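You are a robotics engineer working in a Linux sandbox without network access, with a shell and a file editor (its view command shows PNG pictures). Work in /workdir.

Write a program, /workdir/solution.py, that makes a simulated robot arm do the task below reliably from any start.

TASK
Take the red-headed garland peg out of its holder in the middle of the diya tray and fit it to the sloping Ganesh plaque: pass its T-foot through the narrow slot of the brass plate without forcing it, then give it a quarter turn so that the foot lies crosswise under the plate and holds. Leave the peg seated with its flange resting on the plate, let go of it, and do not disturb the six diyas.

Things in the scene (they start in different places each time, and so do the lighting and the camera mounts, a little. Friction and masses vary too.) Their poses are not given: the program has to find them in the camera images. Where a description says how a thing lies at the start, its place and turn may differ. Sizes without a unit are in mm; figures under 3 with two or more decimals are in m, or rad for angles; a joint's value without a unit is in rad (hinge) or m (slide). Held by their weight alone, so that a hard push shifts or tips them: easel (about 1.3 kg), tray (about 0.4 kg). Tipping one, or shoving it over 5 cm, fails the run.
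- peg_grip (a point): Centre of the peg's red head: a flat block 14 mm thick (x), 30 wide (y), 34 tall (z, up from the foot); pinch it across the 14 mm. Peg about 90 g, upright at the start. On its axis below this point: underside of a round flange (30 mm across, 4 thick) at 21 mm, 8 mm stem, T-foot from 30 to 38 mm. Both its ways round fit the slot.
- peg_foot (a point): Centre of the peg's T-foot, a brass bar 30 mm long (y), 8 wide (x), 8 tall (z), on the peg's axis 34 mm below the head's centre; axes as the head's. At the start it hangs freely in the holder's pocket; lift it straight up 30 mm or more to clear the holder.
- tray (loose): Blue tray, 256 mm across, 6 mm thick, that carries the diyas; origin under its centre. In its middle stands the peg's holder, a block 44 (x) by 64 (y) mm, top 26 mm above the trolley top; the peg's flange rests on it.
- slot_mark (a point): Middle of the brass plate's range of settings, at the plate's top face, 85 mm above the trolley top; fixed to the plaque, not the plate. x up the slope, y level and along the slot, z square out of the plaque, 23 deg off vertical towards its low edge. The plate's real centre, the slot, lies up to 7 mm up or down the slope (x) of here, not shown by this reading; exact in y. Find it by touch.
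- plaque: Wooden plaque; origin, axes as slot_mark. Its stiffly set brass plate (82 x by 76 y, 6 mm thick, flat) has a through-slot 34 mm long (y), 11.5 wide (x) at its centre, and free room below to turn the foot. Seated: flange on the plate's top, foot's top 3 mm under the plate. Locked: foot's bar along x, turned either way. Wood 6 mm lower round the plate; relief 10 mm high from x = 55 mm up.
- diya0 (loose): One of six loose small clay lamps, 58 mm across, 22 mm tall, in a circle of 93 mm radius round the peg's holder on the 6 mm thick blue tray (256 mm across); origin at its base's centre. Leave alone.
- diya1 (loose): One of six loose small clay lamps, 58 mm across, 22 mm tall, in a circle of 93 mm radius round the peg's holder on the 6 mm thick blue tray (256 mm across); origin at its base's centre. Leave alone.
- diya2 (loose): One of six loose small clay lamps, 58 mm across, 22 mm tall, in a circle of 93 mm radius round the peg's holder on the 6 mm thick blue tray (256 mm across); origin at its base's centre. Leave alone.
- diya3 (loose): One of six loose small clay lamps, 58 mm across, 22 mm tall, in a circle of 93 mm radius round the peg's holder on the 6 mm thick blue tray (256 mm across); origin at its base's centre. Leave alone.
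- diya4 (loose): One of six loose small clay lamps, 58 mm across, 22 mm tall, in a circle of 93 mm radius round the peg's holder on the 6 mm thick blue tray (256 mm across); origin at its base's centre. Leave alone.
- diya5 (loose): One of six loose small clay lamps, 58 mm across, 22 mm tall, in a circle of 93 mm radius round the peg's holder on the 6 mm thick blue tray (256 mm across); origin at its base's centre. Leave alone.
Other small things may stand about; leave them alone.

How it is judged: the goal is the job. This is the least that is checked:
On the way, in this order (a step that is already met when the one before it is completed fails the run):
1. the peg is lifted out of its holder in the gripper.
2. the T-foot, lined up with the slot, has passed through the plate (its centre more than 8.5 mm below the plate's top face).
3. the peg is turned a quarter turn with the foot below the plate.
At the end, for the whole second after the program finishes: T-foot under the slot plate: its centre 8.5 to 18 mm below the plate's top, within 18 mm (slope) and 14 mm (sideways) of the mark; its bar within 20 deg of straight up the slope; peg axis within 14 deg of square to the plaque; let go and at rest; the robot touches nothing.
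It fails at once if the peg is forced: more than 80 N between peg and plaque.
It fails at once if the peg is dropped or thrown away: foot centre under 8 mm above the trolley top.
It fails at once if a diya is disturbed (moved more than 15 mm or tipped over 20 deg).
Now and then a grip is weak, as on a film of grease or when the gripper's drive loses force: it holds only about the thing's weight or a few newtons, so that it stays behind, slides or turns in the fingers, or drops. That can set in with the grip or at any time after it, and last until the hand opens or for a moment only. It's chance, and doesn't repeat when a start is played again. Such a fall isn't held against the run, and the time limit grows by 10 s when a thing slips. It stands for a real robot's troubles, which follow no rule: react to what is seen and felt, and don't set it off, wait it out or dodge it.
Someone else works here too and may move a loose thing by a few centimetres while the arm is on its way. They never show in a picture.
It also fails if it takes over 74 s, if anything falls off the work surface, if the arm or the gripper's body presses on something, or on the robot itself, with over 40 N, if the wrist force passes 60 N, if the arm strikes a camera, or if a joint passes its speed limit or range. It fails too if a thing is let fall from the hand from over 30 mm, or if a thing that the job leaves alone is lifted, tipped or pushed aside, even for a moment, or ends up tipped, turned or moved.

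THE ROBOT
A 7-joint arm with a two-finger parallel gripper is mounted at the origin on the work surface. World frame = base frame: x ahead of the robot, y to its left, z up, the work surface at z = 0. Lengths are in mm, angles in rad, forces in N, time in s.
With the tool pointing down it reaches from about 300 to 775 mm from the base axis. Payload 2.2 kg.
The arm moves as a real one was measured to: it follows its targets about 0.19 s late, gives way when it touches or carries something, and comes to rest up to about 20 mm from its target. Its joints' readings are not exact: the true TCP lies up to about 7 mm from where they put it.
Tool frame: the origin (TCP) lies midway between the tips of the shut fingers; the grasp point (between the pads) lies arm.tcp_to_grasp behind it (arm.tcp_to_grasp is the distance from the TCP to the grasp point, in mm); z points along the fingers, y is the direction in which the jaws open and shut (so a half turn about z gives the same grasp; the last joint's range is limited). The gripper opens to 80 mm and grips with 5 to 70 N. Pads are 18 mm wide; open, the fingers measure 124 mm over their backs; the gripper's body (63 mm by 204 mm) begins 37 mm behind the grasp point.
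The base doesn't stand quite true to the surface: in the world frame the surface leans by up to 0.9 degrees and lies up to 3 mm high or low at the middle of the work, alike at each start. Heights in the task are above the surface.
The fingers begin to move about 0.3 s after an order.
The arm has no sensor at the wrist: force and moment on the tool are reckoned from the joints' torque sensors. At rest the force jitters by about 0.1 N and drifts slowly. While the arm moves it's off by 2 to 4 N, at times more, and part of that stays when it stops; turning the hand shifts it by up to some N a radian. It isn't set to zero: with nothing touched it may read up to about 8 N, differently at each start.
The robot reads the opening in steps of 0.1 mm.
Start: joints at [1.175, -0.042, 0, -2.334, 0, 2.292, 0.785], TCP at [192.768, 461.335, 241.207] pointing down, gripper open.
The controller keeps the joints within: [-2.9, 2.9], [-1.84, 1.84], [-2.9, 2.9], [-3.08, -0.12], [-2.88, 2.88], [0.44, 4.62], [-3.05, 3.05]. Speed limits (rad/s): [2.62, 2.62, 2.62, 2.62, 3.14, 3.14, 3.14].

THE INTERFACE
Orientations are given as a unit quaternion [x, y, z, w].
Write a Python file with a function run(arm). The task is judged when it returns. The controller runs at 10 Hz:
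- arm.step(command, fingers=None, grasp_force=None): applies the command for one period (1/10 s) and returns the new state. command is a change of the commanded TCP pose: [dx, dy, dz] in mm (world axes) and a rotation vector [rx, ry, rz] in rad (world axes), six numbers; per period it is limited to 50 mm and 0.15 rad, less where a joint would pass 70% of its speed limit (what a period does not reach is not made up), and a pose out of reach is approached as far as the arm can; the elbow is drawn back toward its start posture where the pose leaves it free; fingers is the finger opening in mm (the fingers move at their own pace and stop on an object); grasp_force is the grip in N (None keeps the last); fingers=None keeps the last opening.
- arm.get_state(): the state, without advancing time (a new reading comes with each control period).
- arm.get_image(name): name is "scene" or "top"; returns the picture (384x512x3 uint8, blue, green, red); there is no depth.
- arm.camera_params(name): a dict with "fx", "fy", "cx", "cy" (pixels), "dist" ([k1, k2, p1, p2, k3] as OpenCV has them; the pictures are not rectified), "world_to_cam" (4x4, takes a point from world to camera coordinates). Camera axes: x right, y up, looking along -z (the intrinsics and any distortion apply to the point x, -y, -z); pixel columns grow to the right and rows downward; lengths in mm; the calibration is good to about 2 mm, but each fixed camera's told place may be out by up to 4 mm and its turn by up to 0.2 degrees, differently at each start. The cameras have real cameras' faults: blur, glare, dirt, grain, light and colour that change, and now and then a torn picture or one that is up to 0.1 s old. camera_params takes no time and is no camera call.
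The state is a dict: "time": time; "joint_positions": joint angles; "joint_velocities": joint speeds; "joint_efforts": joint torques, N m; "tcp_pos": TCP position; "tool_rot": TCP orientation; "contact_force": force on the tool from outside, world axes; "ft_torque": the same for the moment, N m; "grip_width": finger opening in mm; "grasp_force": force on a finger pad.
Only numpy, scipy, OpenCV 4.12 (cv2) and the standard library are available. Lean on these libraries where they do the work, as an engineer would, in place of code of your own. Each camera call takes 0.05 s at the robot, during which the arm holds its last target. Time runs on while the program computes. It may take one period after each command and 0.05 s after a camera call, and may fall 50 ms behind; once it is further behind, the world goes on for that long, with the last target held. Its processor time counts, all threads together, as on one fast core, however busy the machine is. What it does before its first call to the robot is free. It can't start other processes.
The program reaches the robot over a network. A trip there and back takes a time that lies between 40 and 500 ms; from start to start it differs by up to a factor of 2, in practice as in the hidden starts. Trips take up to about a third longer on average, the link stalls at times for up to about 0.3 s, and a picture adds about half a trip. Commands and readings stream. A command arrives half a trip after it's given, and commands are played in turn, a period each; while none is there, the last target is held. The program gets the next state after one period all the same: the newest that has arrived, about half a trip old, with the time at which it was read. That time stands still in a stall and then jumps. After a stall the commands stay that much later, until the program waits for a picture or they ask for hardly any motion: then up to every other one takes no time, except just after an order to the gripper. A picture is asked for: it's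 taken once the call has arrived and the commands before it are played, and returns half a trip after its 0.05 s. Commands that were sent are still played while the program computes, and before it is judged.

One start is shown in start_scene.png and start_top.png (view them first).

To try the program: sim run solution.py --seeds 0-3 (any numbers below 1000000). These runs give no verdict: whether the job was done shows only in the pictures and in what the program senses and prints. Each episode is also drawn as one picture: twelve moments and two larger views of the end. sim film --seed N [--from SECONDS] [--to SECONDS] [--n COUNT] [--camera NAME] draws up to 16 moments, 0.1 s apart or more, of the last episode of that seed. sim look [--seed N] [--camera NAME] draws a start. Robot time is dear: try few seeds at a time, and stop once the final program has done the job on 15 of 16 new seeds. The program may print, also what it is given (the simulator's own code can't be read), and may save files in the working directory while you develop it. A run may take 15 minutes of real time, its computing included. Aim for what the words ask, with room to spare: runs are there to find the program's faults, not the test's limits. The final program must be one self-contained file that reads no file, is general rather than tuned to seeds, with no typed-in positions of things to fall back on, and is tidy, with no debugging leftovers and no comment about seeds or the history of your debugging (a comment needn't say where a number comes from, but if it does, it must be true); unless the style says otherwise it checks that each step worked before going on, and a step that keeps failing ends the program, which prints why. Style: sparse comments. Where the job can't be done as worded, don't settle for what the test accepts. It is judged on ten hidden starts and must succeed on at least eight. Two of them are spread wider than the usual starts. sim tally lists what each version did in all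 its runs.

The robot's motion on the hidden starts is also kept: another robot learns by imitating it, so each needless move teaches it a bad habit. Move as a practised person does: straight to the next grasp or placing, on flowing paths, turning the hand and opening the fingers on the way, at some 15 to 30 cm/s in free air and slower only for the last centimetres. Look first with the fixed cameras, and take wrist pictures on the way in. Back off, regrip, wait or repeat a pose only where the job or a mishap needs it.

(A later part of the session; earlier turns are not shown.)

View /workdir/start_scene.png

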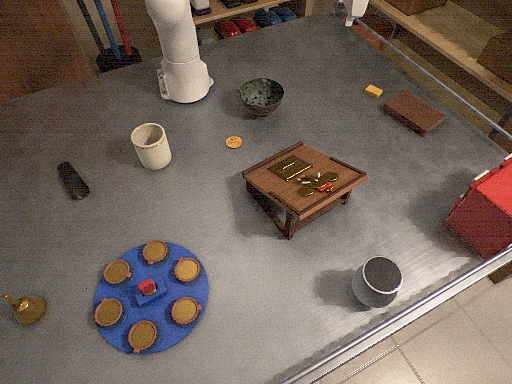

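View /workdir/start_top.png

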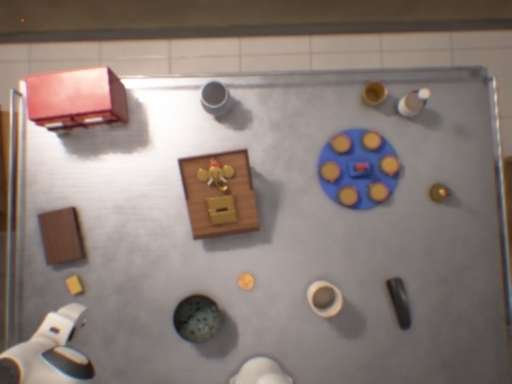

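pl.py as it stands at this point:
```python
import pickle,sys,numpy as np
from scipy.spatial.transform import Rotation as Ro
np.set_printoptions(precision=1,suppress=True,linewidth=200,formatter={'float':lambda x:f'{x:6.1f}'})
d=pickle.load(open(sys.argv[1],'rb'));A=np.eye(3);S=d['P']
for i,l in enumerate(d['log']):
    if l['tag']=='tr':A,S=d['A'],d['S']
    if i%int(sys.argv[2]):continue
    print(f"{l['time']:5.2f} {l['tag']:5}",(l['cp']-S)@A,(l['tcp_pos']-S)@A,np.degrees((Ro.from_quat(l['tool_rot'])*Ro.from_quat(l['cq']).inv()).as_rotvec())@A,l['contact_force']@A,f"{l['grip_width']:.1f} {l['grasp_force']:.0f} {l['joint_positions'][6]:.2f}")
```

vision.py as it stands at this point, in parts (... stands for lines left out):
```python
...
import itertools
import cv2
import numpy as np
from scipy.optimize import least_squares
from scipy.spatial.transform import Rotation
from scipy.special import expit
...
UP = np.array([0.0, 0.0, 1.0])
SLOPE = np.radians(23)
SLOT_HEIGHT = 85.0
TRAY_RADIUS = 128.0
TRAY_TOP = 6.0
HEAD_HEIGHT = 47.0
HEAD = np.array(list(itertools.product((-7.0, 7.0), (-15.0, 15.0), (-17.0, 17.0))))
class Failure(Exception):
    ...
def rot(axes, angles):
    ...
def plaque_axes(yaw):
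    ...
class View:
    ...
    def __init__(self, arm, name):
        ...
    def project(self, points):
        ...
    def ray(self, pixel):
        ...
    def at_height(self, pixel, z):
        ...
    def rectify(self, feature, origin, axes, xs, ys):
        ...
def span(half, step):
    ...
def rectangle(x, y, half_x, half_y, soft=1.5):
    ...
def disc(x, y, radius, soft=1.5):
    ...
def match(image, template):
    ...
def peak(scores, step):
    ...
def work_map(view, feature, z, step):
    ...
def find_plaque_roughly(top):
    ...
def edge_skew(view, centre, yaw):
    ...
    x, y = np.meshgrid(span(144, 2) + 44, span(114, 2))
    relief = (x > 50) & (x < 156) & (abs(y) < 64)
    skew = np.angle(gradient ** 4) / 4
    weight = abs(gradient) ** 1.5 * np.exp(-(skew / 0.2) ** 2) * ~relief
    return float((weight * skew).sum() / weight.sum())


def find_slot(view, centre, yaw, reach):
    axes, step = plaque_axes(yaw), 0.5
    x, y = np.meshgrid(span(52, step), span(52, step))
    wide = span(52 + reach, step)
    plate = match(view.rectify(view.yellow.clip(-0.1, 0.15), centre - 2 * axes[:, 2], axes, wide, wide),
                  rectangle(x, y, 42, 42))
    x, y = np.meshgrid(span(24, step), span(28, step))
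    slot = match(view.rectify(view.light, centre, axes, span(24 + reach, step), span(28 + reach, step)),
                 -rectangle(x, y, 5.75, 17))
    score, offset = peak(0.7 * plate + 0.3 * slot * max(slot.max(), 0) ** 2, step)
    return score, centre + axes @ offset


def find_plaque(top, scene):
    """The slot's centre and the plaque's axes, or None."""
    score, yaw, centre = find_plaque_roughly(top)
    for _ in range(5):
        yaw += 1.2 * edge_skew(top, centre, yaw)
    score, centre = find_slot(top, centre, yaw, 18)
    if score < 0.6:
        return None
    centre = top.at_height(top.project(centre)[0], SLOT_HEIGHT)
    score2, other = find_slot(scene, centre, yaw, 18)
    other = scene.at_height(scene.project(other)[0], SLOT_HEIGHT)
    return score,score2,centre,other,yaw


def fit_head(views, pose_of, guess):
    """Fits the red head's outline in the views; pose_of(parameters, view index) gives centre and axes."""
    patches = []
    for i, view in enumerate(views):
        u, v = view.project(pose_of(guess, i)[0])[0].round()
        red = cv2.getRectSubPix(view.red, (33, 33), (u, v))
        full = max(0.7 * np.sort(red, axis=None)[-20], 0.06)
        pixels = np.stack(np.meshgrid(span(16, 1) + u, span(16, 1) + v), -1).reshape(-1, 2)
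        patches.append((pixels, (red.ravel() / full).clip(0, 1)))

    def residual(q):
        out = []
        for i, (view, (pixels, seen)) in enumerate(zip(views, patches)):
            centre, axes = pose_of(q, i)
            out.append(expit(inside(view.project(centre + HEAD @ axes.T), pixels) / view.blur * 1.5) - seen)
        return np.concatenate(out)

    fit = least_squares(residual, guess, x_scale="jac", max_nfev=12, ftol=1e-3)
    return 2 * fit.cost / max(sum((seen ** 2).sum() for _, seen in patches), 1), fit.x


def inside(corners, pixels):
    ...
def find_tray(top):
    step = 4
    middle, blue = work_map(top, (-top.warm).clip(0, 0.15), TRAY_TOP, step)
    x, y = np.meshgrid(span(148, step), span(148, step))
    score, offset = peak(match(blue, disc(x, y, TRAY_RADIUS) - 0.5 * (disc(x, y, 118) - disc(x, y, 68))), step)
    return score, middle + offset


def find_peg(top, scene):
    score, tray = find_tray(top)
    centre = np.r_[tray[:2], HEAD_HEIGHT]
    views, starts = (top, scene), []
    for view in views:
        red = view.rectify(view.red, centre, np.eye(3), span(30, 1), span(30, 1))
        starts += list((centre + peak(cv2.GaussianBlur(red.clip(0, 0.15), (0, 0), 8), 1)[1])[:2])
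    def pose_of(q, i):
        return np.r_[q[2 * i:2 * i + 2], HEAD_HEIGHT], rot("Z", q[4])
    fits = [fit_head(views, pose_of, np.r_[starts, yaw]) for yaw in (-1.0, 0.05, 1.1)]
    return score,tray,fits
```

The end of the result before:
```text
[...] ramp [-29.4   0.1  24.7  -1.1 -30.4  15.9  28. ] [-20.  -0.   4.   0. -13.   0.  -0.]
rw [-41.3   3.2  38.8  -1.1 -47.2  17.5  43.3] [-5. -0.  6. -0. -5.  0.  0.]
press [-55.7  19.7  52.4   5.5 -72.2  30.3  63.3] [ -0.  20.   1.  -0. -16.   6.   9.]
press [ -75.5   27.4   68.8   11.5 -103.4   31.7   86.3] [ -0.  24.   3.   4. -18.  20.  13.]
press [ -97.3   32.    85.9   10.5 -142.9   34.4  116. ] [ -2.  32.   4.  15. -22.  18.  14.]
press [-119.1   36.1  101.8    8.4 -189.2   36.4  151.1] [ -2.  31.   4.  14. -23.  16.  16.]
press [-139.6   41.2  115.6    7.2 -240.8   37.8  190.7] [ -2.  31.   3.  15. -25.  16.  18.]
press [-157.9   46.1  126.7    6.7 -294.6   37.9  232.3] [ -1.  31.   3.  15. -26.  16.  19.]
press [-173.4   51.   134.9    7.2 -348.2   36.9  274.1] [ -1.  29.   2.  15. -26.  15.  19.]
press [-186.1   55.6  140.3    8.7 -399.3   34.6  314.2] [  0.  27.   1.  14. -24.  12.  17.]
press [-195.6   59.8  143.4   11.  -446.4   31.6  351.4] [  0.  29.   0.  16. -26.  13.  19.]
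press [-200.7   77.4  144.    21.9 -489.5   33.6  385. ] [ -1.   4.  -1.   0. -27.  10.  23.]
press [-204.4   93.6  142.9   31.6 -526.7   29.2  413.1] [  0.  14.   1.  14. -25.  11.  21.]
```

```bash
cd /workdir; python3 - <<'E'
s=open('vision.py').read()
a=s.index('def find_plaque(top');b=s.index('def fit_head')
s=s[:a]+'''def find_plaque(top, scene):
    """The slot's centre and the plaque's axes, or None."""
    _, yaw, centre = find_plaque_roughly(top)
    for _ in range(6):
        yaw += 1.2 * edge_skew(top, centre, yaw)
    score, centre = find_slot(top, centre, yaw)
    if score < 0.55:
        return None
    score, second = find_slot(scene, centre, yaw)
    return (centre + second) / 2 if score > 0.35 else centre, plaque_axes(yaw)


'''+s[b:]
s=s.replace("def find_slot(view, centre, yaw, reach):\n    axes, step = plaque_axes(yaw), 0.5","def find_slot(view, centre, yaw):\n    axes, step, reach = plaque_axes(yaw), 0.5, 20")
s=s.replace("    return score, centre + axes @ offset","    return score, view.at_height(view.project(centre + axes @ offset)[0], SLOT_HEIGHT)")
s=s[:s.index('def find_peg')]+'''def find_peg_in_holder(top, scene):
    """The head's centre and the peg's yaw, or None."""
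    score, tray = find_tray(top)
    if score < 0.3:
        return None
    centre = np.r_[tray[:2], HEAD_HEIGHT]
    views, starts = (top, scene), []
    for view in views:
        red = view.rectify(view.red, centre, np.eye(3), span(30, 1), span(30, 1))
        starts.extend((centre + peak(cv2.GaussianBlur(red.clip(0, 0.15), (0, 0), 8), 1)[1])[:2])

    # Each camera gets its own position, since their calibrations disagree by some millimetres.
    def pose_of(q, i):
        return np.r_[q[2 * i:2 * i + 2], HEAD_HEIGHT], rot("Z", q[4])

    fits = [fit_head(views, pose_of, np.r_[starts, yaw]) for yaw in (-0.6, 0.5, 1.5)]
    misfit, q = min(fits, key=lambda fit: fit[0])
    return (np.r_[(q[:2] + q[2:4]) / 2, HEAD_HEIGHT], q[4]) if misfit < 0.55 else None


def tray_motion(before, after, centre):
    """Shift and turn of the tray between two views of one camera; the hand may hide part of it."""
    step, origin = 2, np.r_[centre[:2], 24]
    near, wide = span(124, step), span(124 + 70, step)
    old = before.rectify(before.warm.clip(-0.1, 0.15), origin, np.eye(3), near, near)
    new = after.rectify(after.warm.clip(-0.1, 0.15), origin, np.eye(3), wide, wide)
    mask = disc(*np.meshgrid(near, near), 120)
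    old = (old - np.average(old, weights=mask)) * mask
    middle = (len(near) - 1) / 2
    found = []
    for degrees in range(-28, 29, 2):
        turned = cv2.warpAffine(old, cv2.getRotationMatrix2D((middle, middle), -degrees, 1), old.shape)
        found.append((*peak(match(new, turned), step), np.radians(degrees)))
    return max(found, key=lambda f: f[0])
'''
open('vision.py','w').write(s)
E
cat > motion.py <<'E'


# ---------------------------------------------------------------- arm

from collections import deque
from scipy.interpolate import BSpline

DT = 0.1
LINKS = [(0, 333, 0), (0, 0, -1), (0, 316, 1), (82.5, 0, 1), (-82.5, 384, -1), (0, 0, 1), (88, 0, 1)]
STICTION = np.array([0.008, 0.015, 0.008, 0.016, 0.008, 0.019, 0.010])
METRIC = np.array([1e-3] * 3 + [0.3] * 3)
PEG_TO_TOOL = np.array([[0.0, 1, 0], [1, 0, 0], [0, 0, -1]])
GRIP_FORCE = 60.0
OPENING = 42.0
GRIP_RISE = 2.0
LEAN = np.radians(18)


def jacobian(joints, tcp):
    R, p, columns = np.eye(3), np.zeros(3), []
    for (a, d, twist), angle in zip(LINKS, joints):
        p = p + a * R[:, 0]
        R = R @ rot("XZ", [twist * np.pi / 2, angle])
        p = p + d * R[:, 2]
        columns.append(np.r_[np.cross(R[:, 2], tcp - p), R[:, 2]])
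    return np.array(columns).T


def turn_between(start, end):
    return Rotation.from_matrix(end @ start.T).as_rotvec()


def turned(R, rotvec):
    return (Rotation.from_rotvec(rotvec) * Rotation.from_matrix(R)).as_matrix()


def difference(start, end):
    return np.r_[end[0] - start[0], turn_between(start[1], end[1])]


def ease(u):
    u = np.clip(u, 0, 1)
    return u * u * (3 - 2 * u)


class Hand:
    """Makes the tool follow a goal pose in spite of the joints' stiction."""

    def __init__(self, arm):
        self.arm = arm
        self.forces = deque(maxlen=5)
        self.read(arm.get_state())
        self.sent = (self.pos, self.R)
        self.goals = deque([self.sent] * 4, maxlen=4)
        self.preload = np.zeros(7)
        self.trim = np.zeros(6)
        self.watch = None

    @property
    def goal(self):
        return self.goals[-1]

    def read(self, state):
        self.state = state
        self.time = state["time"]
        self.pos = np.array(state["tcp_pos"])
        self.R = Rotation.from_quat(state["tool_rot"]).as_matrix()
        self.width = state["grip_width"]
        self.forces.append(np.array(state["contact_force"]))

    def step(self, pos, R, press=None, **gripper):
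        """One period towards a pose; press is a further offset that loads the arm against a surface."""
        advance = difference(self.goal, (pos, R))
        error = difference((self.pos, self.R), self.goals[1])
        if press is not None:
            error[:3] -= press * (error[:3] @ press) / (press @ press)
        J = jacobian(self.state["joint_positions"], self.pos)
        inverse = np.linalg.pinv(J * METRIC[:, None], rcond=0.02) * METRIC
        elbow_drift = (np.eye(7) - inverse @ J) @ self.state["joint_velocities"] * DT
        self.preload += inverse @ (3 * advance + 0.6 * error) + 3 * elbow_drift
        self.preload = self.preload.clip(-STICTION, STICTION)
        slow = np.exp(-(np.linalg.norm(difference(self.goals[0], (pos, R)) * METRIC) / 0.03) ** 2)
        limit = np.array([8.0] * 3 + [0.03] * 3)
        self.trim = ((0.9 + 0.1 * slow) * self.trim + 0.15 * slow * error).clip(-limit, limit)
        offset = J @ self.preload + self.trim
        target = (pos + offset[:3] + (0 if press is None else press), turned(R, offset[3:]))
        self.read(self.arm.step(difference(self.sent, target), **gripper))
        self.sent = target
        self.goals.append((pos, R))
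        if self.watch:
            self.watch()

    def travel(self, points, R, speed=280.0, start_speed=20.0, end_speed=15.0, turning=(0.0, 0.9), **gripper):
        """Follows a smooth curve shaped by points, turning to R over the given share of the way."""
        start, R0 = self.goal
        control = np.array([start, *points])
        degree = min(2, len(points))
        knots = np.r_[[0] * degree, np.linspace(0, 1, len(control) - degree + 1), [1] * degree]
        curve = BSpline(knots, control, degree)(np.linspace(0, 1, 300))
        ds = np.linalg.norm(np.diff(curve, axis=0), axis=1) + 1e-6
        s = np.r_[0, ds.cumsum()]
        rotvec = turn_between(R0, R)
        share = ease((s / s[-1] - turning[0]) / (turning[1] - turning[0]))
        left = s[-1] - s[1:]
        v = np.minimum.reduce([np.sqrt(start_speed ** 2 + 1200 * s[1:]), np.sqrt(end_speed ** 2 + 900 * left),
                               end_speed + left / 0.3]).clip(max=speed)
        t = np.r_[0, np.maximum(ds / v, np.diff(share) * np.linalg.norm(rotvec) / 1.1).cumsum()]
        for now in np.linspace(0, t[-1], int(np.ceil(t[-1] / DT)) + 1)[1:]:
            pos = np.array([np.interp(now, t, c) for c in curve.T])
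            self.step(pos, turned(R0, rotvec * np.interp(now, t, share)), **gripper)
            gripper = {}

    def hold_until(self, done, patience, **gripper):
        for _ in range(round(patience / DT)):
            self.step(*self.goal, **gripper)
            gripper = {}
            if done():
                return True
        return False

    def near_goal(self, tolerance):
        return np.linalg.norm(self.pos - self.goal[0]) < tolerance


# ---------------------------------------------------------------- task

def survey(arm):
    for _ in range(4):
        top, scene = View(arm, "top"), View(arm, "scene")
        plaque, peg = find_plaque(top, scene), find_peg_in_holder(top, scene)
        if plaque and peg:
            return scene, plaque, peg
    raise Failure("cannot see the " + ("peg" if plaque else "plaque"))


def grasp_pose(arm, head, yaw):
    yaw = (yaw + np.pi / 2) % np.pi - np.pi / 2
    return head + (GRIP_RISE - arm.tcp_to_grasp) * UP, rot("Z", yaw) @ PEG_TO_TOOL


def level_direction(start, end):
    d = (end - start) * [1, 1, 0]
    return d / max(np.linalg.norm(d), 1e-6)


class Fitting:
    def __init__(self, hand, slot, axes):
        self.hand, self.slot, self.axes = hand, slot, axes
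        self.reach = 38 + GRIP_RISE - hand.arm.tcp_to_grasp
        self.side = -1.0 if slot @ axes[:, 1] > 0 else 1.0
        self.point = np.array([0, 15 * self.side, -self.reach])
        self.leaning = rot("X", -self.side * LEAN)
        self.depth = 5.0

    def tool_pose(self, where, attitude):
        return self.slot + self.axes @ (where - attitude @ self.point), self.axes @ attitude @ PEG_TO_TOOL

    def where(self):
        return (self.hand.pos + self.hand.R @ PEG_TO_TOOL @ self.point - self.slot) @ self.axes

    def force(self):
        return (np.mean(list(self.hand.forces)[-2:], 0) - self.zero) @ self.axes

    def press(self, x, y, attitude, load=3.0):
        self.depth = np.clip(self.depth + 0.3 * (load - self.force()[2]), 3, 10)
        self.hand.step(*self.tool_pose(np.array([x, y, self.where()[2]]), attitude),
                       press=-self.depth * self.axes[:, 2])


def run(arm):
    scene, (slot, axes), (head, yaw) = survey(arm)
    hand = Hand(arm)
    note(hand=hand, S=slot, A=axes, P=head, tag='app')
    pos, R = grasp_pose(arm, head, yaw)
    back = level_direction(pos, hand.pos)
    hand.travel([pos + 190 * UP + 200 * back, pos + 170 * UP, pos + 55 * UP], R, end_speed=90, turning=(0, 0.85), fingers=OPENING)
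    print('motion', tray_motion(scene, View(arm, "scene"), head))
    note(tag='down')
    hand.travel([pos], R, start_speed=70, speed=100)
    hand.hold_until(lambda: hand.near_goal(3), 1.0)
    note(tag='grip')
    hand.hold_until(lambda: hand.state["grasp_force"] > 30, 1.5, fingers=0, grasp_force=GRIP_FORCE)
    print('grasp err', (hand.pos - pos).round(1))
    note(tag='lift')
    f = Fitting(hand, slot, axes)
    x, y = 13.0, 3 * f.side
    over, R = f.tool_pose(np.array([x, y, 8]), f.leaning)
    note(f=f)
    hand.travel([pos + 30 * UP, pos + 160 * UP, over + 80 * axes[:, 2], over + 10 * axes[:, 2], over], R, turning=(0.12, 0.85), end_speed=20)
    note(tag='touch')
    zs = []
    for i in range(40):
        if i <= 2:
            f.zero = np.mean(hand.forces, 0)
        hand.step(*f.tool_pose(np.array([x, y, max(8 - 1.6 * (i + 1), f.where()[2] - 9)]), f.leaning), press=-0.01 * axes[:, 2])
        zs.append(f.where()[2])
        if i > 2 and zs[-3] - zs[-1] < 1 and f.force()[2] > 1.5:
            break
    z0 = zs[-1]
    print('touch', f.where().round(1))
    note(tag='sx')
    while x > -22 and f.where()[2] > z0 - 1.5:
        x -= 1.4
        f.press(x, y, f.leaning)
    print('dip', f.where().round(1))
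    x = f.where()[0] - 1
    note(tag='sy')
    for i in range(30):
        y += 1.5 * f.side
        f.press(x, y, f.leaning)
        if f.where()[2] < z0 - 11:
            break
    print('through', f.where().round(1), f.side)
    note(tag='up')
    f.point = np.array([0, 0, 8 - f.reach])
    y = f.where()[1] - 2 * f.side
    for i in range(12):
        f.press(x, y, rot("X", -f.side * LEAN * (1 - ease((i + 1) / 8))))
    print('seated', f.where().round(1), (z0 - f.where()[2]).round(1))
    note(tag='turn')
    way = 1 if hand.state["joint_positions"][6] > 0 else -1
    for i in range(24):
        f.press(x, y, rot("Z", way * np.pi / 2 * ease((i + 1) / 20)), 2)
    note(tag='open')
    hand.hold_until(lambda: hand.width > 25, 1.5, fingers=OPENING)
    hand.travel([hand.goal[0] + 80 * axes[:, 2]], hand.goal[1], end_speed=40)
E
cat > dbg.py <<'E'

import pickle as _pk
_D={'log':[],'tag':'','imgs':[]}
def note(**k): _D.update(k)
_step=Hand.step
def _s(self,*a,**k):
    try: _step(self,*a,**k)
    finally:
        f=_D.get('f')
        _D['log'].append(dict(self.state,gp=self.goal[0],gR=self.goal[1],cp=self.sent[0],tag=_D['tag'],w=f.where() if f else None,depth=f.depth if f else 0,trim=self.trim.copy(),pre=self.preload/STICTION))
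Hand.step=_s
_run=run
def run(arm):
    try: _run(arm)
    finally:
        print('S',_D['S'].round(),'P',_D['P'].round())
        _pk.dump({k:v for k,v in _D.items() if k not in('f','hand')},open(f"/workdir/data/r{int(abs(arm.camera_params('top')['world_to_cam'][0][3])*1e4)%100000}.pkl",'wb'))
E
cat > pl.py <<'E'
import pickle,sys,numpy as np
from scipy.spatial.transform import Rotation as Ro
np.set_printoptions(linewidth=200,formatter={'float':lambda x:f'{x:.1f}'})
d=pickle.load(open(f'data/r{sys.argv[1]}.pkl','rb'));t0,t1=float(sys.argv[2]),float(sys.argv[3]);k=int(sys.argv[4]) if len(sys.argv)>4 else 1
for l in d['log'][::k]:
    if not t0<=l['time']<=t1:continue
    A,S=(d['A'],d['S']) if np.linalg.norm(l['gp']-d['S'])<np.linalg.norm(l['gp']-d['P']) else (np.eye(3),d['P'])
    print(f"{l['time']:.2f} {l['tag']} g",(l['gp']-S)@A,'e',(l['tcp_pos']-l['gp'])@A,'c',(l['cp']-l['gp'])@A,'r',np.degrees((Ro.from_quat(l['tool_rot'])*Ro.from_matrix(l['gR']).inv()).as_rotvec())@A,'F',l['contact_force']@A,'w',l['w'],f"d{l['depth']:.1f} {l['grip_width']:.1f} {l['grasp_force']:.0f}")
E
cat vision.py motion.py dbg.py > dev.py; sim run dev.py --seeds 0-1; python3 pl.py 32742 3.5 40
```

```text
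seed 0: ran (19.07 s, 0.06 s of it while the program computed)
  peaks (forces smoothed over 0.04 s; joint_speed as a share of its limit): {'wrist_N': 11.84, 'joint_speed': 0.43}
  printed:
    motion (0.8366095423698425, array([0., 0., 0.]), np.float64(0.0))
    grasp err [ 2.5 -2.9 -0.4]
    touch [13.4 -0.9 -4.8]
    dip [ 4.4 -2.7 -6.8]
    through [ -0.8 -11.8 -15.9] -1.0
    seated [ -1.4   2.8 -12.3] 7.5
    S [583. 258.  85.] P [ 654. -257.   47.]
seed 1: ran (16.64 s, 0.06 s of it while the program computed)
  peaks (forces smoothed over 0.04 s; joint_speed as a share of its limit): {'wrist_N': 10.93, 'joint_speed': 0.56}
  printed:
    motion (0.9272535443305969, array([0., 0., 0.]), np.float64(0.0))
    grasp err [4.5 1.3 1.1]
    touch [14.   0.2 -0.7]
    dip [ 5.4  2.1 -2.7]
    through [  3.1  15.4 -13.8] 1.0
    seated [ 5.1 -0.7 -2.2] 1.5
    S [ 631. -121.   85.] P [682. 224.  47.]
seed 0 drawn, picture: /workdir/pics/film_12_0.png
seed 1 drawn, picture: /workdir/pics/film_12_1.png
2 run
3.55 app g [-13.1 20.4 136.1] e [-46.4 56.3 37.8] c [8.3 -1.6 -0.2] r [-0.4 -0.1 -1.4] F [-5.0 3.1 -2.6] w None d0.0 42.0 0
3.66 app g [-5.9 9.2 112.9] e [-37.8 47.2 53.1] c [8.6 -1.8 -0.4] r [-0.5 -0.1 -1.0] F [-3.7 2.1 -1.6] w None d0.0 42.0 0
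3.76 app g [-2.3 3.5 90.8] e [-27.1 34.0 62.6] c [8.4 -1.8 -1.0] r [-0.7 -0.4 -0.8] F [-3.3 1.9 -0.5] w None d0.0 42.0 0
3.86 app g [-0.7 1.0 72.3] e [-18.1 20.6 62.3] c [8.1 -1.9 -1.4] r [-0.7 -0.2 -0.7] F [-3.7 0.4 -0.1] w None d0.0 42.0 0
3.95 app g [-0.1 0.2 58.3] e [-12.1 11.1 54.3] c [7.8 -1.9 -1.9] r [-0.7 0.0 -0.6] F [-3.6 0.5 -0.8] w None d0.0 42.0 0
4.06 app g [0.0 0.0 48.2] e [-7.6 4.5 37.0] c [7.2 -2.4 -2.2] r [-0.7 0.4 -0.6] F [-3.2 1.9 -1.4] w None d0.0 42.0 0
4.33 down g [0.0 0.0 39.2] e [-2.9 2.2 2.2] c [6.4 -3.5 -2.6] r [-0.5 0.6 -0.5] F [-4.1 1.2 -3.8] w None d0.0 42.0 0
4.44 down g [0.0 0.0 29.4] e [-1.8 1.9 9.7] c [6.3 -3.0 -2.6] r [-0.4 0.6 -0.4] F [-4.1 0.7 -3.0] w None d0.0 42.0 0
4.54 down g [0.0 0.0 19.7] e [-0.6 2.3 18.8] c [6.9 -2.1 -2.4] r [-0.3 0.3 -0.4] F [-4.1 0.6 -1.0] w None d0.0 42.0 0
4.64 down g [0.0 0.0 11.1] e [-0.1 3.0 23.2] c [6.8 -2.3 -2.4] r [-0.0 0.1 -0.5] F [-4.5 0.1 -1.1] w None d0.0 42.0 0
4.74 down g [0.0 0.0 4.9] e [-0.1 3.7 21.2] c [6.0 -3.7 -2.6] r [0.3 -0.1 -0.5] F [-3.1 0.7 -1.3] w None d0.0 42.0 0
4.84 down g [0.0 0.0 0.5] e [-1.0 3.6 15.4] c [6.0 -3.9 -3.1] r [0.4 -0.0 -0.4] F [-2.8 1.0 -0.9] w None d0.0 42.0 0
4.93 down g [0.0 0.0 -2.8] e [-2.1 2.5 9.8] c [6.0 -4.1 -3.5] r [0.2 0.1 -0.1] F [-2.9 2.2 -2.3] w None d0.0 42.0 0
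5.03 down g [0.0 0.0 -5.1] e [-2.7 1.7 4.6] c [6.2 -4.3 -3.7] r [0.1 0.2 0.2] F [-2.9 1.0 -0.9] w None d0.0 42.0 0
5.13 down g [0.0 0.0 -6.8] e [-2.6 1.2 1.2] c [6.5 -4.5 -3.6] r [0.1 0.2 0.3] F [-3.4 0.7 -1.3] w None d0.0 42.0 0
5.24 down g [0.0 0.0 -6.8] e [-2.3 0.7 -2.1] c [7.5 -4.7 -1.6] r [0.1 0.2 0.5] F [-3.7 0.9 -0.8] w None d0.0 42.0 0
5.33 down g [0.0 0.0 -6.8] e [-1.9 0.3 -3.7] c [9.1 -5.1 2.0] r [0.1 0.2 0.6] F [-3.8 1.4 -2.0] w None d0.0 42.0 0
5.43 down g [0.0 0.0 -6.8] e [-1.1 -0.2 -4.0] c [10.9 -5.5 6.1] r [0.1 0.1 0.7] F [-4.0 0.7 -1.7] w None d0.0 42.0 0
5.53 down g [0.0 0.0 -6.8] e [0.6 -0.7 -2.7] c [12.7 -5.8 11.0] r [-0.0 -0.1 0.6] F [-4.0 0.7 -3.3] w None d0.0 42.0 0
5.64 grip g [0.0 0.0 -6.8] e [3.3 -1.7 -0.5] c [13.0 -5.8 14.8] r [-0.1 -0.5 0.5] F [-4.9 1.5 -4.1] w None d0.0 42.0 0
5.73 grip g [0.0 0.0 -6.8] e [5.9 -2.4 1.9] c [10.7 -5.1 15.6] r [-0.2 -0.8 0.4] F [-3.5 0.5 -3.1] w None d0.0 42.0 0
5.84 grip g [0.0 0.0 -6.8] e [8.5 -3.3 4.5] c [4.7 -3.6 10.6] r [-0.3 -1.1 0.3] F [-3.6 2.1 -4.2] w None d0.0 42.0 0
5.93 grip g [0.0 0.0 -6.8] e [9.2 -3.6 6.0] c [-0.9 -2.1 5.8] r [-0.4 -1.2 0.2] F [-3.5 1.2 -4.3] w None d0.0 41.9 0
6.03 grip g [0.0 0.0 -6.8] e [8.8 -3.8 5.8] c [-2.3 -1.6 4.9] r [-0.4 -1.2 0.1] F [-3.0 1.8 -3.9] w None d0.0 35.0 0
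6.14 grip g [0.0 0.0 -6.8] e [6.1 -3.7 3.1] c [-3.5 -1.0 4.1] r [-0.2 -0.8 -0.1] F [-1.9 1.3 -2.6] w None d0.0 24.7 0
6.24 grip g [0.0 0.0 -6.8] e [2.9 -3.1 -0.1] c [-4.3 -0.4 3.7] r [-0.1 -0.4 -0.2] F [-1.2 0.4 -2.3] w None d0.0 14.7 1
6.33 grip g [0.0 0.0 -6.8] e [2.5 -2.9 -0.4] c [-4.6 0.0 3.8] r [-0.1 -0.3 -0.2] F [-1.5 1.1 -1.4] w None d0.0 13.7 60
6.44 lift g [0.0 -0.0 -1.0] e [2.4 -2.9 -6.3] c [-9.2 2.6 1.9] r [-0.1 -0.3 -0.2] F [-1.0 0.7 -0.1] w [178.5 -488.5 -158.7] d5.0 13.7 60
6.54 lift g [-0.0 0.0 10.6] e [2.3 -2.8 -17.8] c [-12.1 4.2 0.7] r [-0.1 -0.3 -0.2] F [-1.1 0.5 -0.3] w [178.4 -488.4 -158.7] d5.0 13.7 60
6.63 lift g [0.0 -0.0 28.0] e [1.5 -2.1 -35.1] c [-11.8 4.2 0.8] r [-0.0 -0.1 -0.2] F [-1.4 0.8 -2.2] w [177.4 -487.9 -158.2] d5.0 13.7 60
6.73 lift g [0.0 0.0 51.1] e [-1.5 -0.5 -57.0] c [-11.3 4.1 1.0] r [0.3 0.6 -0.1] F [-1.2 0.3 -6.3] w [174.4 -487.2 -155.7] d5.0 13.7 60
6.84 lift g [0.0 0.0 78.3] e [-2.4 0.1 -76.2] c [-11.0 3.3 1.3] r [0.4 1.0 -0.1] F [-3.1 0.6 -8.6] w [176.4 -486.8 -147.9] d5.0 13.7 60
6.94 lift g [-1.0 4.9 104.7] e [-0.9 -4.8 -86.0] c [-7.1 12.3 1.3] r [0.3 1.4 0.3] F [-3.8 0.5 -6.4] w [183.2 -486.7 -132.8] d5.0 13.7 60
7.04 lift g [-5.0 25.1 122.3] e [4.5 -24.7 -78.6] c [-0.1 11.4 3.7] r [-0.0 1.9 1.2] F [-3.8 -0.1 -5.3] w [194.1 -486.0 -110.4] d5.0 13.7 60
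7.13 lift g [-10.0 49.9 132.7] e [11.9 -45.6 -62.0] c [2.3 11.6 4.4] r [-0.5 2.4 2.5] F [-3.5 0.0 -5.0] w [205.9 -481.3 -86.0] d5.0 13.7 60
7.24 lift g [-15.1 75.9 139.6] e [22.6 -59.3 -38.0] c [2.4 11.6 4.3] r [-1.1 1.9 3.7] F [-1.2 -1.2 -5.5] w [220.3 -467.7 -58.5] d5.0 13.7 60
7.33 lift g [-20.4 102.3 144.4] e [28.6 -68.0 -23.4] c [2.3 11.7 4.4] r [-1.8 2.2 4.8] F [-3.1 -1.7 -3.7] w [224.2 -450.2 -39.1] d5.0 13.7 60
7.43 lift g [-25.7 128.9 147.9] e [30.7 -69.0 -14.0] c [2.1 11.7 4.4] r [-2.4 3.2 6.0] F [-1.5 -2.6 -3.6] w [219.7 -426.3 -23.3] d5.0 13.7 60
7.54 lift g [-31.0 155.6 150.4] e [31.9 -64.6 -9.8] c [1.7 11.7 4.4] r [-2.9 3.8 6.8] F [-2.7 0.1 -4.1] w [210.6 -397.2 -12.2] d5.0 13.7 60
7.63 lift g [-36.4 182.4 152.2] e [33.0 -64.6 -9.3] c [1.2 11.6 4.4] r [-3.3 4.4 7.7] F [-2.7 0.7 -3.8] w [200.8 -372.3 -5.7] d5.0 13.7 60
7.74 lift g [-41.7 209.2 153.4] e [32.4 -60.7 -9.0] c [0.7 11.4 4.4] r [-3.4 4.6 8.1] F [-1.7 0.7 -3.3] w [188.4 -343.9 1.0] d5.0 13.7 60
7.83 lift g [-47.1 236.1 154.1] e [32.4 -62.5 -8.5] c [0.2 11.1 4.4] r [-3.6 4.9 8.6] F [-1.5 0.4 -2.6] w [177.7 -320.8 6.7] d5.0 13.7 60
7.94 lift g [127.8 -237.0 72.3] e [39.9 -48.8 -25.0] c [-1.4 10.3 5.4] r [-1.0 3.6 9.7] F [-3.4 -1.9 -2.6] w [164.8 -293.8 13.7] d5.0 13.7 60
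8.03 lift g [116.1 -212.8 77.2] e [40.2 -50.7 -24.0] c [-1.8 9.7 5.5] r [-1.0 3.6 9.9] F [-1.6 0.1 -2.7] w [153.7 -271.0 19.6] d5.0 13.7 60
8.13 lift g [104.4 -188.5 82.0] e [39.1 -50.7 -22.4] c [-2.1 9.1 5.6] r [-1.0 3.5 9.6] F [-2.3 -0.6 -2.4] w [141.2 -246.1 25.7] d5.0 13.7 60
8.23 lift g [92.7 -164.2 86.6] e [37.7 -50.9 -21.0] c [-2.5 8.5 5.8] r [-0.9 3.3 9.1] F [-2.0 -1.7 -1.8] w [128.4 -221.4 31.6] d5.0 13.7 60
8.34 lift g [81.0 -139.8 90.8] e [34.9 -49.3 -19.1] c [-2.8 7.8 5.9] r [-0.8 2.9 8.2] F [-1.6 -0.6 -2.2] w [114.3 -195.0 37.6] d5.0 13.7 60
8.44 lift g [69.3 -115.4 94.6] e [33.3 -50.2 -17.7] c [-3.1 7.1 6.0] r [-0.8 2.5 7.3] F [-1.5 0.2 -2.3] w [101.3 -171.1 42.8] d5.0 13.7 60
8.54 lift g [57.5 -90.9 97.9] e [31.8 -51.4 -15.9] c [-3.4 6.8 6.3] r [-0.7 2.1 6.2] F [-1.9 1.4 -2.0] w [88.4 -147.6 47.8] d5.0 13.7 60
8.63 lift g [45.7 -66.3 100.5] e [31.3 -54.6 -14.0] c [-3.0 5.0 6.2] r [-0.4 1.8 4.8] F [-1.9 -0.3 -2.2] w [76.3 -125.8 52.2] d5.0 13.7 60
8.73 lift g [33.8 -41.7 101.7] e [29.6 -55.3 -10.0] c [-6.7 -3.3 -5.3] r [-0.2 1.1 3.6] F [-0.5 1.3 -3.4] w [63.1 -101.7 57.4] d5.0 13.7 60
8.83 lift g [22.3 -17.8 100.4] e [27.6 -56.4 -2.9] c [-9.2 -3.4 -9.6] r [-0.1 0.6 2.6] F [-0.9 1.0 -1.6] w [49.8 -78.8 63.2] d5.0 13.7 60
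8.94 lift g [13.8 -0.1 92.6] e [20.1 -53.2 7.6] c [6.3 4.0 -1.0] r [-0.3 0.9 1.7] F [-2.1 -0.3 -0.5] w [33.5 -58.1 65.9] d5.0 13.7 60
9.04 lift g [13.0 1.6 77.4] e [5.3 -37.8 20.3] c [4.3 7.2 -0.0] r [-0.6 1.3 1.2] F [-2.1 0.1 -2.7] w [17.6 -41.2 63.5] d5.0 13.7 60
9.14 lift g [13.0 1.6 66.1] e [-4.2 -19.1 29.0] c [6.1 4.5 -1.0] r [-0.3 1.0 0.8] F [-1.5 1.2 -2.1] w [8.3 -22.3 60.8] d5.0 13.7 60
9.24 lift g [13.0 1.6 57.9] e [-7.9 -3.2 32.3] c [5.9 4.8 -1.1] r [0.3 0.7 0.7] F [-2.4 2.5 0.3] w [4.8 -6.1 55.9] d5.0 13.7 60
9.33 lift g [13.0 1.6 52.0] e [-7.3 1.6 28.5] c [5.9 4.9 -1.4] r [0.4 0.5 0.5] F [-1.4 3.0 -0.6] w [5.4 -1.2 46.2] d5.0 13.7 60
9.44 lift g [13.0 1.6 47.7] e [-5.0 0.4 19.1] c [6.2 4.7 -2.3] r [0.0 0.4 0.1] F [-3.0 2.3 -0.7] w [7.8 -2.6 32.4] d5.0 13.7 60
9.54 lift g [13.0 1.6 44.6] e [-3.2 -1.6 11.2] c [6.4 4.7 -3.2] r [-0.3 0.3 -0.3] F [-1.5 1.1 -1.4] w [9.6 -4.8 21.5] d5.0 13.7 60
9.63 lift g [13.0 1.6 42.3] e [-2.4 -2.3 6.2] c [6.1 5.5 -3.4] r [-0.4 0.3 -0.4] F [-2.2 1.5 -1.0] w [10.4 -5.5 14.3] d5.0 13.7 60
9.74 touch g [13.0 1.6 40.7] e [-1.7 -2.0 2.7] c [6.2 6.0 -3.4] r [-0.4 0.2 -0.4] F [-1.3 0.8 -1.3] w [11.1 -5.2 9.1] d5.0 13.7 60
9.83 touch g [13.0 1.6 39.1] e [-1.5 -1.1 1.7] c [6.3 6.3 -3.4] r [-0.4 0.1 -0.2] F [-0.5 1.0 -0.6] w [11.4 -4.3 6.6] d5.0 13.7 60
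9.94 touch g [13.0 1.6 37.5] e [-1.5 0.2 1.3] c [6.5 6.4 -3.4] r [-0.3 0.0 0.0] F [-0.6 0.2 0.5] w [11.5 -3.0 4.5] d5.0 13.7 60
10.04 touch g [13.0 1.6 35.9] e [-1.5 1.1 1.3] c [6.7 6.4 -3.4] r [-0.2 -0.0 0.2] F [-2.2 0.2 -0.0] w [11.5 -2.0 3.0] d5.0 13.7 60
10.14 touch g [13.0 1.6 34.3] e [-1.3 1.6 1.5] c [6.9 6.2 -3.4] r [-0.1 -0.0 0.2] F [-1.1 1.8 0.1] w [11.7 -1.5 1.5] d5.0 13.7 60
10.24 touch g [13.0 1.6 32.7] e [-1.1 1.7 1.6] c [7.0 6.0 -3.4] r [-0.1 -0.0 0.1] F [-1.1 1.4 -0.5] w [12.0 -1.3 0.0] d5.0 13.7 60
10.33 touch g [13.0 1.6 31.1] e [-0.9 1.7 1.7] c [7.1 5.7 -3.4] r [-0.1 -0.0 0.1] F [-0.9 1.3 -0.3] w [12.1 -1.4 -1.5] d5.0 13.7 60
10.44 touch g [13.0 1.6 29.5] e [-0.6 1.5 1.6] c [7.3 5.5 -3.4] r [-0.0 -0.0 0.0] F [-1.6 2.0 -0.5] w [12.4 -1.6 -3.2] d5.0 13.7 60
10.54 touch g [13.0 1.6 27.9] e [-0.4 1.3 1.6] c [7.3 5.2 -3.4] r [-0.0 -0.0 0.0] F [-2.8 1.6 2.7] w [12.6 -1.7 -4.8] d5.0 13.7 60
10.63 touch g [13.0 1.6 26.3] e [0.1 1.9 3.3] c [7.3 5.0 -3.4] r [0.1 -0.1 0.1] F [-1.8 1.6 1.4] w [13.1 -1.1 -4.7] d5.0 13.7 60
10.73 touch g [13.0 1.6 24.7] e [0.3 2.0 4.8] c [7.3 4.8 -3.3] r [0.2 -0.1 0.1] F [-2.2 1.3 2.9] w [13.4 -0.9 -4.8] d5.0 13.7 60
10.84 sx g [11.6 1.6 29.5] e [2.0 2.2 -0.0] c [2.0 -2.4 -2.1] r [0.3 -0.2 0.0] F [-2.4 1.3 4.5] w [13.7 -0.6 -4.9] d5.0 13.7 60
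10.94 sx g [10.2 1.6 29.5] e [3.6 2.3 -0.1] c [2.9 -2.2 -1.0] r [0.4 -0.2 -0.0] F [-3.0 1.1 5.0] w [13.9 -0.5 -5.0] d4.5 13.7 60
11.03 sx g [8.8 1.6 29.4] e [5.0 2.3 0.0] c [3.6 -2.1 0.5] r [0.4 -0.2 -0.0] F [-2.9 1.4 4.7] w [13.9 -0.5 -5.0] d3.6 13.7 60
11.14 sx g [7.4 1.6 29.4] e [6.4 2.3 0.0] c [3.7 -2.4 1.3] r [0.4 -0.2 -0.0] F [-2.7 1.4 4.9] w [13.9 -0.5 -5.0] d3.0 13.7 60
11.24 sx g [6.0 1.6 29.3] e [7.8 2.2 0.1] c [3.3 -2.9 1.2] r [0.4 -0.2 -0.0] F [-2.9 1.5 4.1] w [13.9 -0.5 -4.9] d3.0 13.7 60
11.33 sx g [4.6 1.6 29.4] e [9.0 2.1 0.1] c [2.7 -3.4 1.2] r [0.4 -0.3 -0.1] F [-2.9 2.2 3.1] w [13.8 -0.6 -4.9] d3.0 13.7 60
11.44 sx g [3.2 1.6 29.4] e [10.2 1.9 0.1] c [1.9 -3.9 1.1] r [0.5 -0.4 -0.1] F [-2.0 2.3 2.9] w [13.7 -0.8 -4.9] d3.0 13.7 60
11.54 sx g [1.8 1.6 29.5] e [10.9 1.7 -0.0] c [1.1 -4.5 1.0] r [0.6 -0.5 -0.1] F [-1.1 2.5 3.5] w [13.0 -0.9 -4.9] d3.0 13.7 60
11.64 sx g [0.4 1.6 29.4] e [11.2 1.7 -0.0] c [0.1 -5.0 1.0] r [0.6 -0.6 -0.0] F [-0.7 2.2 4.5] w [12.0 -0.9 -5.0] d3.0 13.7 60
11.74 sx g [-1.0 1.6 29.3] e [11.0 1.6 -0.1] c [-1.1 -5.3 1.0] r [0.7 -0.6 0.0] F [0.9 1.8 3.8] w [10.4 -1.0 -5.2] d3.0 13.7 60
11.83 sx g [-2.4 1.6 29.1] e [10.5 1.5 -0.1] c [-2.3 -5.5 1.0] r [0.6 -0.6 -0.0] F [0.9 2.3 2.6] w [8.4 -1.1 -5.3] d3.0 13.7 60
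11.93 sx g [-3.8 1.6 29.0] e [8.0 0.1 -1.4] c [-3.4 -5.7 1.0] r [0.4 -0.3 -0.0] F [1.1 3.5 -2.1] w [4.4 -2.7 -6.8] d3.0 13.7 60
12.04 sy g [3.4 0.1 27.5] e [-1.6 -1.2 -1.6] c [-0.2 1.3 -0.8] r [0.1 -0.2 -0.1] F [1.8 2.5 -2.3] w [1.9 -5.6 -8.4] d3.5 13.7 60
12.13 sy g [3.4 -1.4 26.0] e [-1.6 -1.0 -0.5] c [-4.3 0.2 -6.4] r [-0.1 -0.2 -0.2] F [2.6 3.4 -2.0] w [1.9 -7.0 -8.9] d4.8 13.7 60
12.23 sy g [3.4 -2.9 25.4] e [-1.5 0.4 -0.0] c [-8.2 -1.4 -9.3] r [-0.1 -0.3 -0.2] F [1.5 2.6 -2.2] w [2.0 -7.1 -8.9] d6.0 13.7 60
12.34 sy g [3.4 -4.4 25.4] e [-1.7 2.0 -0.2] c [-8.6 -1.9 -9.7] r [-0.1 -0.3 -0.0] F [1.9 3.6 -0.6] w [1.8 -7.0 -9.1] d7.3 13.7 60
12.44 sy g [3.4 -5.9 25.3] e [-2.0 2.5 -1.5] c [-9.4 -2.8 -10.0] r [-0.2 -0.2 0.1] F [2.3 3.9 -0.9] w [1.5 -8.1 -10.6] d8.3 13.7 60
12.53 sy g [3.4 -7.4 23.8] e [-2.8 2.1 -2.7] c [-10.7 -3.1 -13.8] r [-0.4 -0.1 0.1] F [2.6 3.9 -1.3] w [0.6 -10.1 -13.2] d9.1 13.7 60
12.64 sy g [3.4 -8.9 21.1] e [-4.1 2.1 -2.8] c [-9.6 -1.7 -17.0] r [-0.6 0.1 0.2] F [2.3 4.6 -0.5] w [-0.8 -11.8 -15.9] d10.0 13.7 60
12.74 up g [3.4 -4.8 18.4] e [-4.9 -3.4 -2.1] c [-6.9 -1.8 -18.2] r [0.1 0.3 0.2] F [2.7 4.3 -0.3] w [-1.7 -1.2 -5.9] d10.0 13.7 60
12.84 up g [3.4 -4.0 16.5] e [-5.2 -5.4 -2.1] c [-6.1 -1.9 -18.2] r [2.1 0.4 0.2] F [0.5 1.8 7.9] w [-2.0 -2.5 -7.7] d10.0 13.7 60
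12.94 up g [3.4 -2.8 14.9] e [-5.1 -6.5 -0.5] c [-5.5 -1.8 -17.6] r [5.1 0.4 0.1] F [0.2 1.4 8.1] w [-1.9 -2.4 -7.7] d9.5 13.7 60
13.03 up g [3.4 -1.5 15.2] e [-5.1 -7.7 -1.1] c [-1.6 -0.3 -11.4] r [8.0 0.5 0.1] F [-0.5 1.2 11.5] w [-1.9 -2.5 -8.1] d7.7 13.7 60
13.13 up g [3.4 -0.2 15.0] e [-4.8 -8.8 -1.3] c [-0.8 0.0 -8.4] r [9.8 0.7 0.1] F [-0.9 1.0 11.2] w [-1.7 -2.8 -8.6] d5.3 13.7 60
13.23 up g [3.4 1.0 14.5] e [-4.5 -9.5 -1.2] c [-4.1 -1.3 -10.4] r [10.3 1.1 -0.0] F [-0.9 0.3 6.0] w [-1.6 -3.2 -9.3] d3.0 13.7 60
13.34 up g [3.4 1.8 13.9] e [-4.4 -9.4 -1.2] c [-4.0 -0.6 -9.8] r [9.1 1.5 -0.3] F [-1.7 -0.4 2.6] w [-1.6 -3.6 -10.1] d3.0 13.7 60
13.44 up g [3.4 2.1 13.1] e [-4.6 -7.9 -1.2] c [-3.0 -0.8 -9.2] r [6.8 1.7 -0.4] F [-0.5 0.7 2.0] w [-1.9 -3.1 -11.1] d3.0 13.7 60
13.54 up g [3.4 2.1 12.1] e [-4.5 -5.7 -0.8] c [-2.8 0.2 -8.5] r [4.0 1.6 -0.2] F [0.8 0.9 0.3] w [-1.8 -2.0 -11.8] d3.0 13.7 60
13.64 up g [3.4 2.1 11.4] e [-4.4 -3.0 -0.3] c [-2.0 0.9 -8.3] r [2.2 1.4 -0.1] F [0.7 -2.3 0.2] w [-1.6 -0.0 -12.1] d3.3 13.7 60
13.74 up g [3.4 2.1 11.1] e [-4.4 -0.7 -0.1] c [-1.1 1.2 -8.5] r [1.1 1.2 0.1] F [0.8 -0.6 0.8] w [-1.5 1.9 -12.2] d3.8 13.7 60
13.84 up g [3.4 2.1 11.0] e [-4.4 0.4 -0.1] c [-0.3 1.3 -8.8] r [0.6 0.9 0.4] F [-0.8 -0.6 2.4] w [-1.4 2.8 -12.3] d4.2 13.7 60
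13.94 turn g [3.4 2.1 10.9] e [-4.4 0.8 -0.0] c [2.4 -1.8 -9.9] r [0.1 0.7 -0.1] F [-2.6 -0.5 3.5] w [-1.3 2.9 -12.3] d4.1 13.7 60
14.03 turn g [3.4 2.1 10.9] e [-4.4 0.9 -0.0] c [0.8 1.8 -7.3] r [-0.2 0.5 -1.9] F [-2.7 0.2 3.7] w [-1.3 3.0 -12.4] d3.5 13.7 60
14.14 turn g [3.4 2.1 10.8] e [-4.2 1.1 0.0] c [4.2 4.3 -1.7] r [-0.4 0.4 -4.7] F [-3.7 1.1 4.0] w [-1.0 3.1 -12.4] d3.0 13.7 60
14.24 turn g [3.4 2.1 10.8] e [-4.1 1.4 0.1] c [8.4 7.8 5.1] r [-0.5 0.2 -7.8] F [-2.3 -0.4 1.7] w [-0.8 3.3 -12.3] d3.0 13.7 60
14.33 turn g [3.4 2.1 10.9] e [-4.0 2.2 0.2] c [8.7 8.3 5.4] r [-0.6 -0.2 -11.3] F [-2.7 -0.3 -2.6] w [-0.6 4.1 -12.1] d3.0 13.7 60
14.44 turn g [3.4 2.1 11.1] e [-2.9 3.6 0.3] c [9.0 8.8 5.3] r [-0.6 -0.6 -14.3] F [-2.6 -0.4 -4.8] w [0.6 5.4 -11.8] d3.4 13.7 60
14.53 turn g [3.4 2.1 11.4] e [-1.2 5.6 0.1] c [8.1 7.8 3.4] r [-0.5 -0.8 -17.1] F [-5.2 -0.6 -2.8] w [2.5 7.5 -11.6] d4.8 13.7 60
14.64 turn g [3.4 2.1 11.6] e [-1.1 7.3 -0.7] c [6.0 5.7 0.8] r [-0.3 -0.9 -18.7] F [-5.1 -0.7 -3.6] w [2.6 9.2 -12.4] d6.3 13.7 60
14.73 turn g [3.4 2.1 10.8] e [-1.0 7.9 -0.3] c [5.1 5.1 -0.9] r [-0.2 -0.9 -20.7] F [-5.6 -1.1 -0.3] w [2.7 9.9 -12.6] d7.5 13.7 60
14.84 turn g [3.4 2.1 10.6] e [-1.1 7.8 -0.2] c [3.0 2.9 -3.1] r [-0.0 -0.8 -21.2] F [-5.5 -0.8 1.7] w [2.6 9.8 -12.9] d8.4 13.7 60
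14.94 turn g [3.4 2.1 10.3] e [-1.4 7.7 -0.1] c [1.3 0.8 -4.2] r [0.2 -0.7 -21.8] F [-5.4 -0.0 2.0] w [2.2 9.8 -13.0] d8.5 13.7 60
15.04 turn g [3.4 2.1 10.2] e [-1.7 7.5 -0.1] c [-0.0 -1.5 -4.9] r [0.4 -0.6 -21.9] F [-5.8 -1.3 4.7] w [2.0 9.7 -13.1] d8.2 13.7 60
15.13 turn g [3.4 2.1 10.1] e [-1.9 7.3 -0.1] c [-0.7 -3.6 -4.9] r [0.5 -0.5 -22.2] F [-6.9 -1.6 5.5] w [1.7 9.6 -13.2] d7.5 13.7 60
15.24 turn g [3.4 2.1 10.0] e [-2.2 7.1 -0.1] c [0.6 -2.5 -2.8] r [0.7 -0.4 -20.9] F [-5.1 -0.8 5.4] w [1.4 9.4 -13.3] d6.3 13.7 60
15.34 turn g [3.4 2.1 9.9] e [-2.5 6.5 -0.0] c [2.6 -0.9 -0.2] r [0.8 -0.3 -19.8] F [-5.4 -0.3 4.1] w [1.0 8.9 -13.4] d5.0 13.7 60
15.43 turn g [3.4 2.1 9.8] e [-2.7 5.6 0.0] c [4.7 0.8 2.2] r [0.6 -0.2 -18.7] F [-5.2 -1.4 2.6] w [0.8 7.9 -13.3] d3.9 13.7 60
15.53 turn g [3.4 2.1 9.9] e [-2.6 5.0 -0.0] c [6.7 2.2 4.0] r [0.5 -0.2 -16.7] F [-6.0 -2.2 1.3] w [0.9 7.3 -13.3] d3.2 13.7 60
15.64 turn g [3.4 2.1 9.9] e [-2.5 4.9 0.1] c [8.2 3.2 5.1] r [0.4 -0.1 -13.7] F [-5.1 -0.7 -1.1] w [0.9 7.1 -13.3] d3.0 13.7 60
15.74 turn g [3.4 2.1 9.9] e [-2.5 5.0 0.0] c [8.7 3.4 5.1] r [0.4 -0.1 -10.9] F [-6.8 -2.6 0.1] w [0.9 7.2 -13.2] d3.3 13.7 60
15.84 turn g [3.4 2.1 10.0] e [-2.4 5.2 0.0] c [8.2 2.7 4.3] r [0.4 -0.1 -7.6] F [-9.1 -4.5 0.4] w [1.0 7.5 -13.2] d3.7 13.7 60
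15.93 turn g [3.4 2.1 10.0] e [-2.4 5.5 -0.0] c [8.3 -0.1 3.0] r [0.4 -0.1 -4.7] F [-9.1 -2.5 -0.4] w [1.0 7.8 -13.2] d3.9 13.7 60
16.04 turn g [3.4 2.1 10.0] e [-2.4 5.7 -0.0] c [9.2 -4.3 1.4] r [0.4 -0.1 -2.5] F [-7.7 -4.2 0.1] w [1.0 7.9 -13.3] d4.2 13.7 60
16.14 turn g [3.4 2.1 9.9] e [-2.5 5.6 -0.0] c [9.5 -8.3 -0.2] r [0.4 -0.1 -1.4] F [-8.8 -3.7 1.0] w [0.9 7.9 -13.3] d4.6 13.7 60
16.24 turn g [3.4 2.1 9.9] e [-2.2 5.1 -0.2] c [7.9 -10.2 -1.2] r [0.4 -0.1 -0.9] F [-8.0 -2.7 1.6] w [1.2 7.4 -13.5] d4.7 13.7 60
16.34 open g [3.4 2.1 9.9] e [-1.2 3.8 -0.6] c [7.3 -13.1 2.4] r [0.3 -0.1 -0.6] F [-8.6 -3.1 3.4] w [2.1 6.0 -13.9] d4.7 13.7 60
16.40 open g [3.4 2.1 9.9] e [-0.4 2.7 -0.9] c [6.7 -15.8 1.3] r [0.2 -0.0 -0.5] F [-8.9 -3.1 2.4] w [2.9 4.9 -14.2] d4.7 13.7 60
16.54 open g [3.4 2.1 9.9] e [0.9 0.4 -1.4] c [5.3 -17.6 0.5] r [-0.1 -0.0 -0.2] F [-7.4 -1.5 0.3] w [4.3 2.4 -14.7] d4.7 13.7 60
16.64 open g [3.4 2.1 9.9] e [1.3 -1.3 -1.6] c [4.1 -16.8 1.0] r [-0.4 0.1 -0.0] F [-8.9 -1.1 1.0] w [4.6 0.7 -14.9] d4.7 13.7 60
16.74 open g [3.4 2.1 9.9] e [1.9 -4.0 -2.4] c [2.8 -13.8 2.3] r [-0.8 0.1 0.1] F [-6.8 -2.1 -2.5] w [5.3 -2.2 -15.7] d4.7 17.7 0
16.84 open g [3.4 2.1 9.9] e [3.0 -8.4 -4.0] c [0.0 -7.3 4.7] r [-1.2 0.1 0.2] F [-5.1 -3.2 -2.5] w [6.3 -6.8 -17.3] d4.7 26.9 0
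16.94 open g [3.4 2.1 15.0] e [3.3 -10.0 -9.1] c [-1.2 -8.4 4.4] r [-1.3 0.1 0.3] F [-4.8 -4.4 -3.1] w [6.6 -8.4 -17.3] d4.7 36.8 0
17.04 open g [3.4 2.1 25.8] e [3.1 -9.8 -19.8] c [-4.6 -5.0 5.1] r [-1.3 0.2 0.5] F [-4.4 -4.5 -2.6] w [6.4 -8.2 -17.2] d4.7 41.3 0
17.14 open g [3.4 2.1 42.1] e [1.9 -8.1 -35.6] c [-7.7 -1.3 5.9] r [-1.2 0.1 0.7] F [-4.6 -5.0 -2.9] w [5.2 -6.5 -16.6] d4.7 41.9 0
17.24 open g [3.4 2.1 58.6] e [0.4 -4.9 -49.4] c [-9.2 0.5 6.1] r [-0.9 0.1 1.0] F [-5.3 -6.8 -4.6] w [3.7 -3.1 -14.0] d4.7 42.0 0
17.33 open g [3.4 2.1 70.5] e [-1.1 -0.9 -54.9] c [-9.3 0.6 6.0] r [-0.6 -0.0 1.2] F [-5.1 -6.4 -6.1] w [2.2 0.9 -7.6] d4.7 42.0 0
17.43 open g [3.4 2.1 79.1] e [-2.6 3.7 -51.0] c [-9.2 0.4 5.9] r [-0.5 -0.1 1.4] F [-5.7 -6.2 -5.1] w [0.8 5.6 4.9] d4.7 42.0 0
17.54 open g [3.4 2.1 85.4] e [-3.5 7.9 -39.3] c [-8.7 -0.5 6.1] r [-0.3 -0.2 1.4] F [-6.4 -4.6 -5.3] w [-0.1 9.9 22.9] d4.7 42.0 0
17.64 open g [3.4 2.1 89.9] e [-3.5 9.4 -27.8] c [-8.0 -1.9 6.9] r [-0.2 -0.2 1.2] F [-5.9 -5.5 -5.3] w [-0.1 11.4 38.9] d4.7 42.0 0
```

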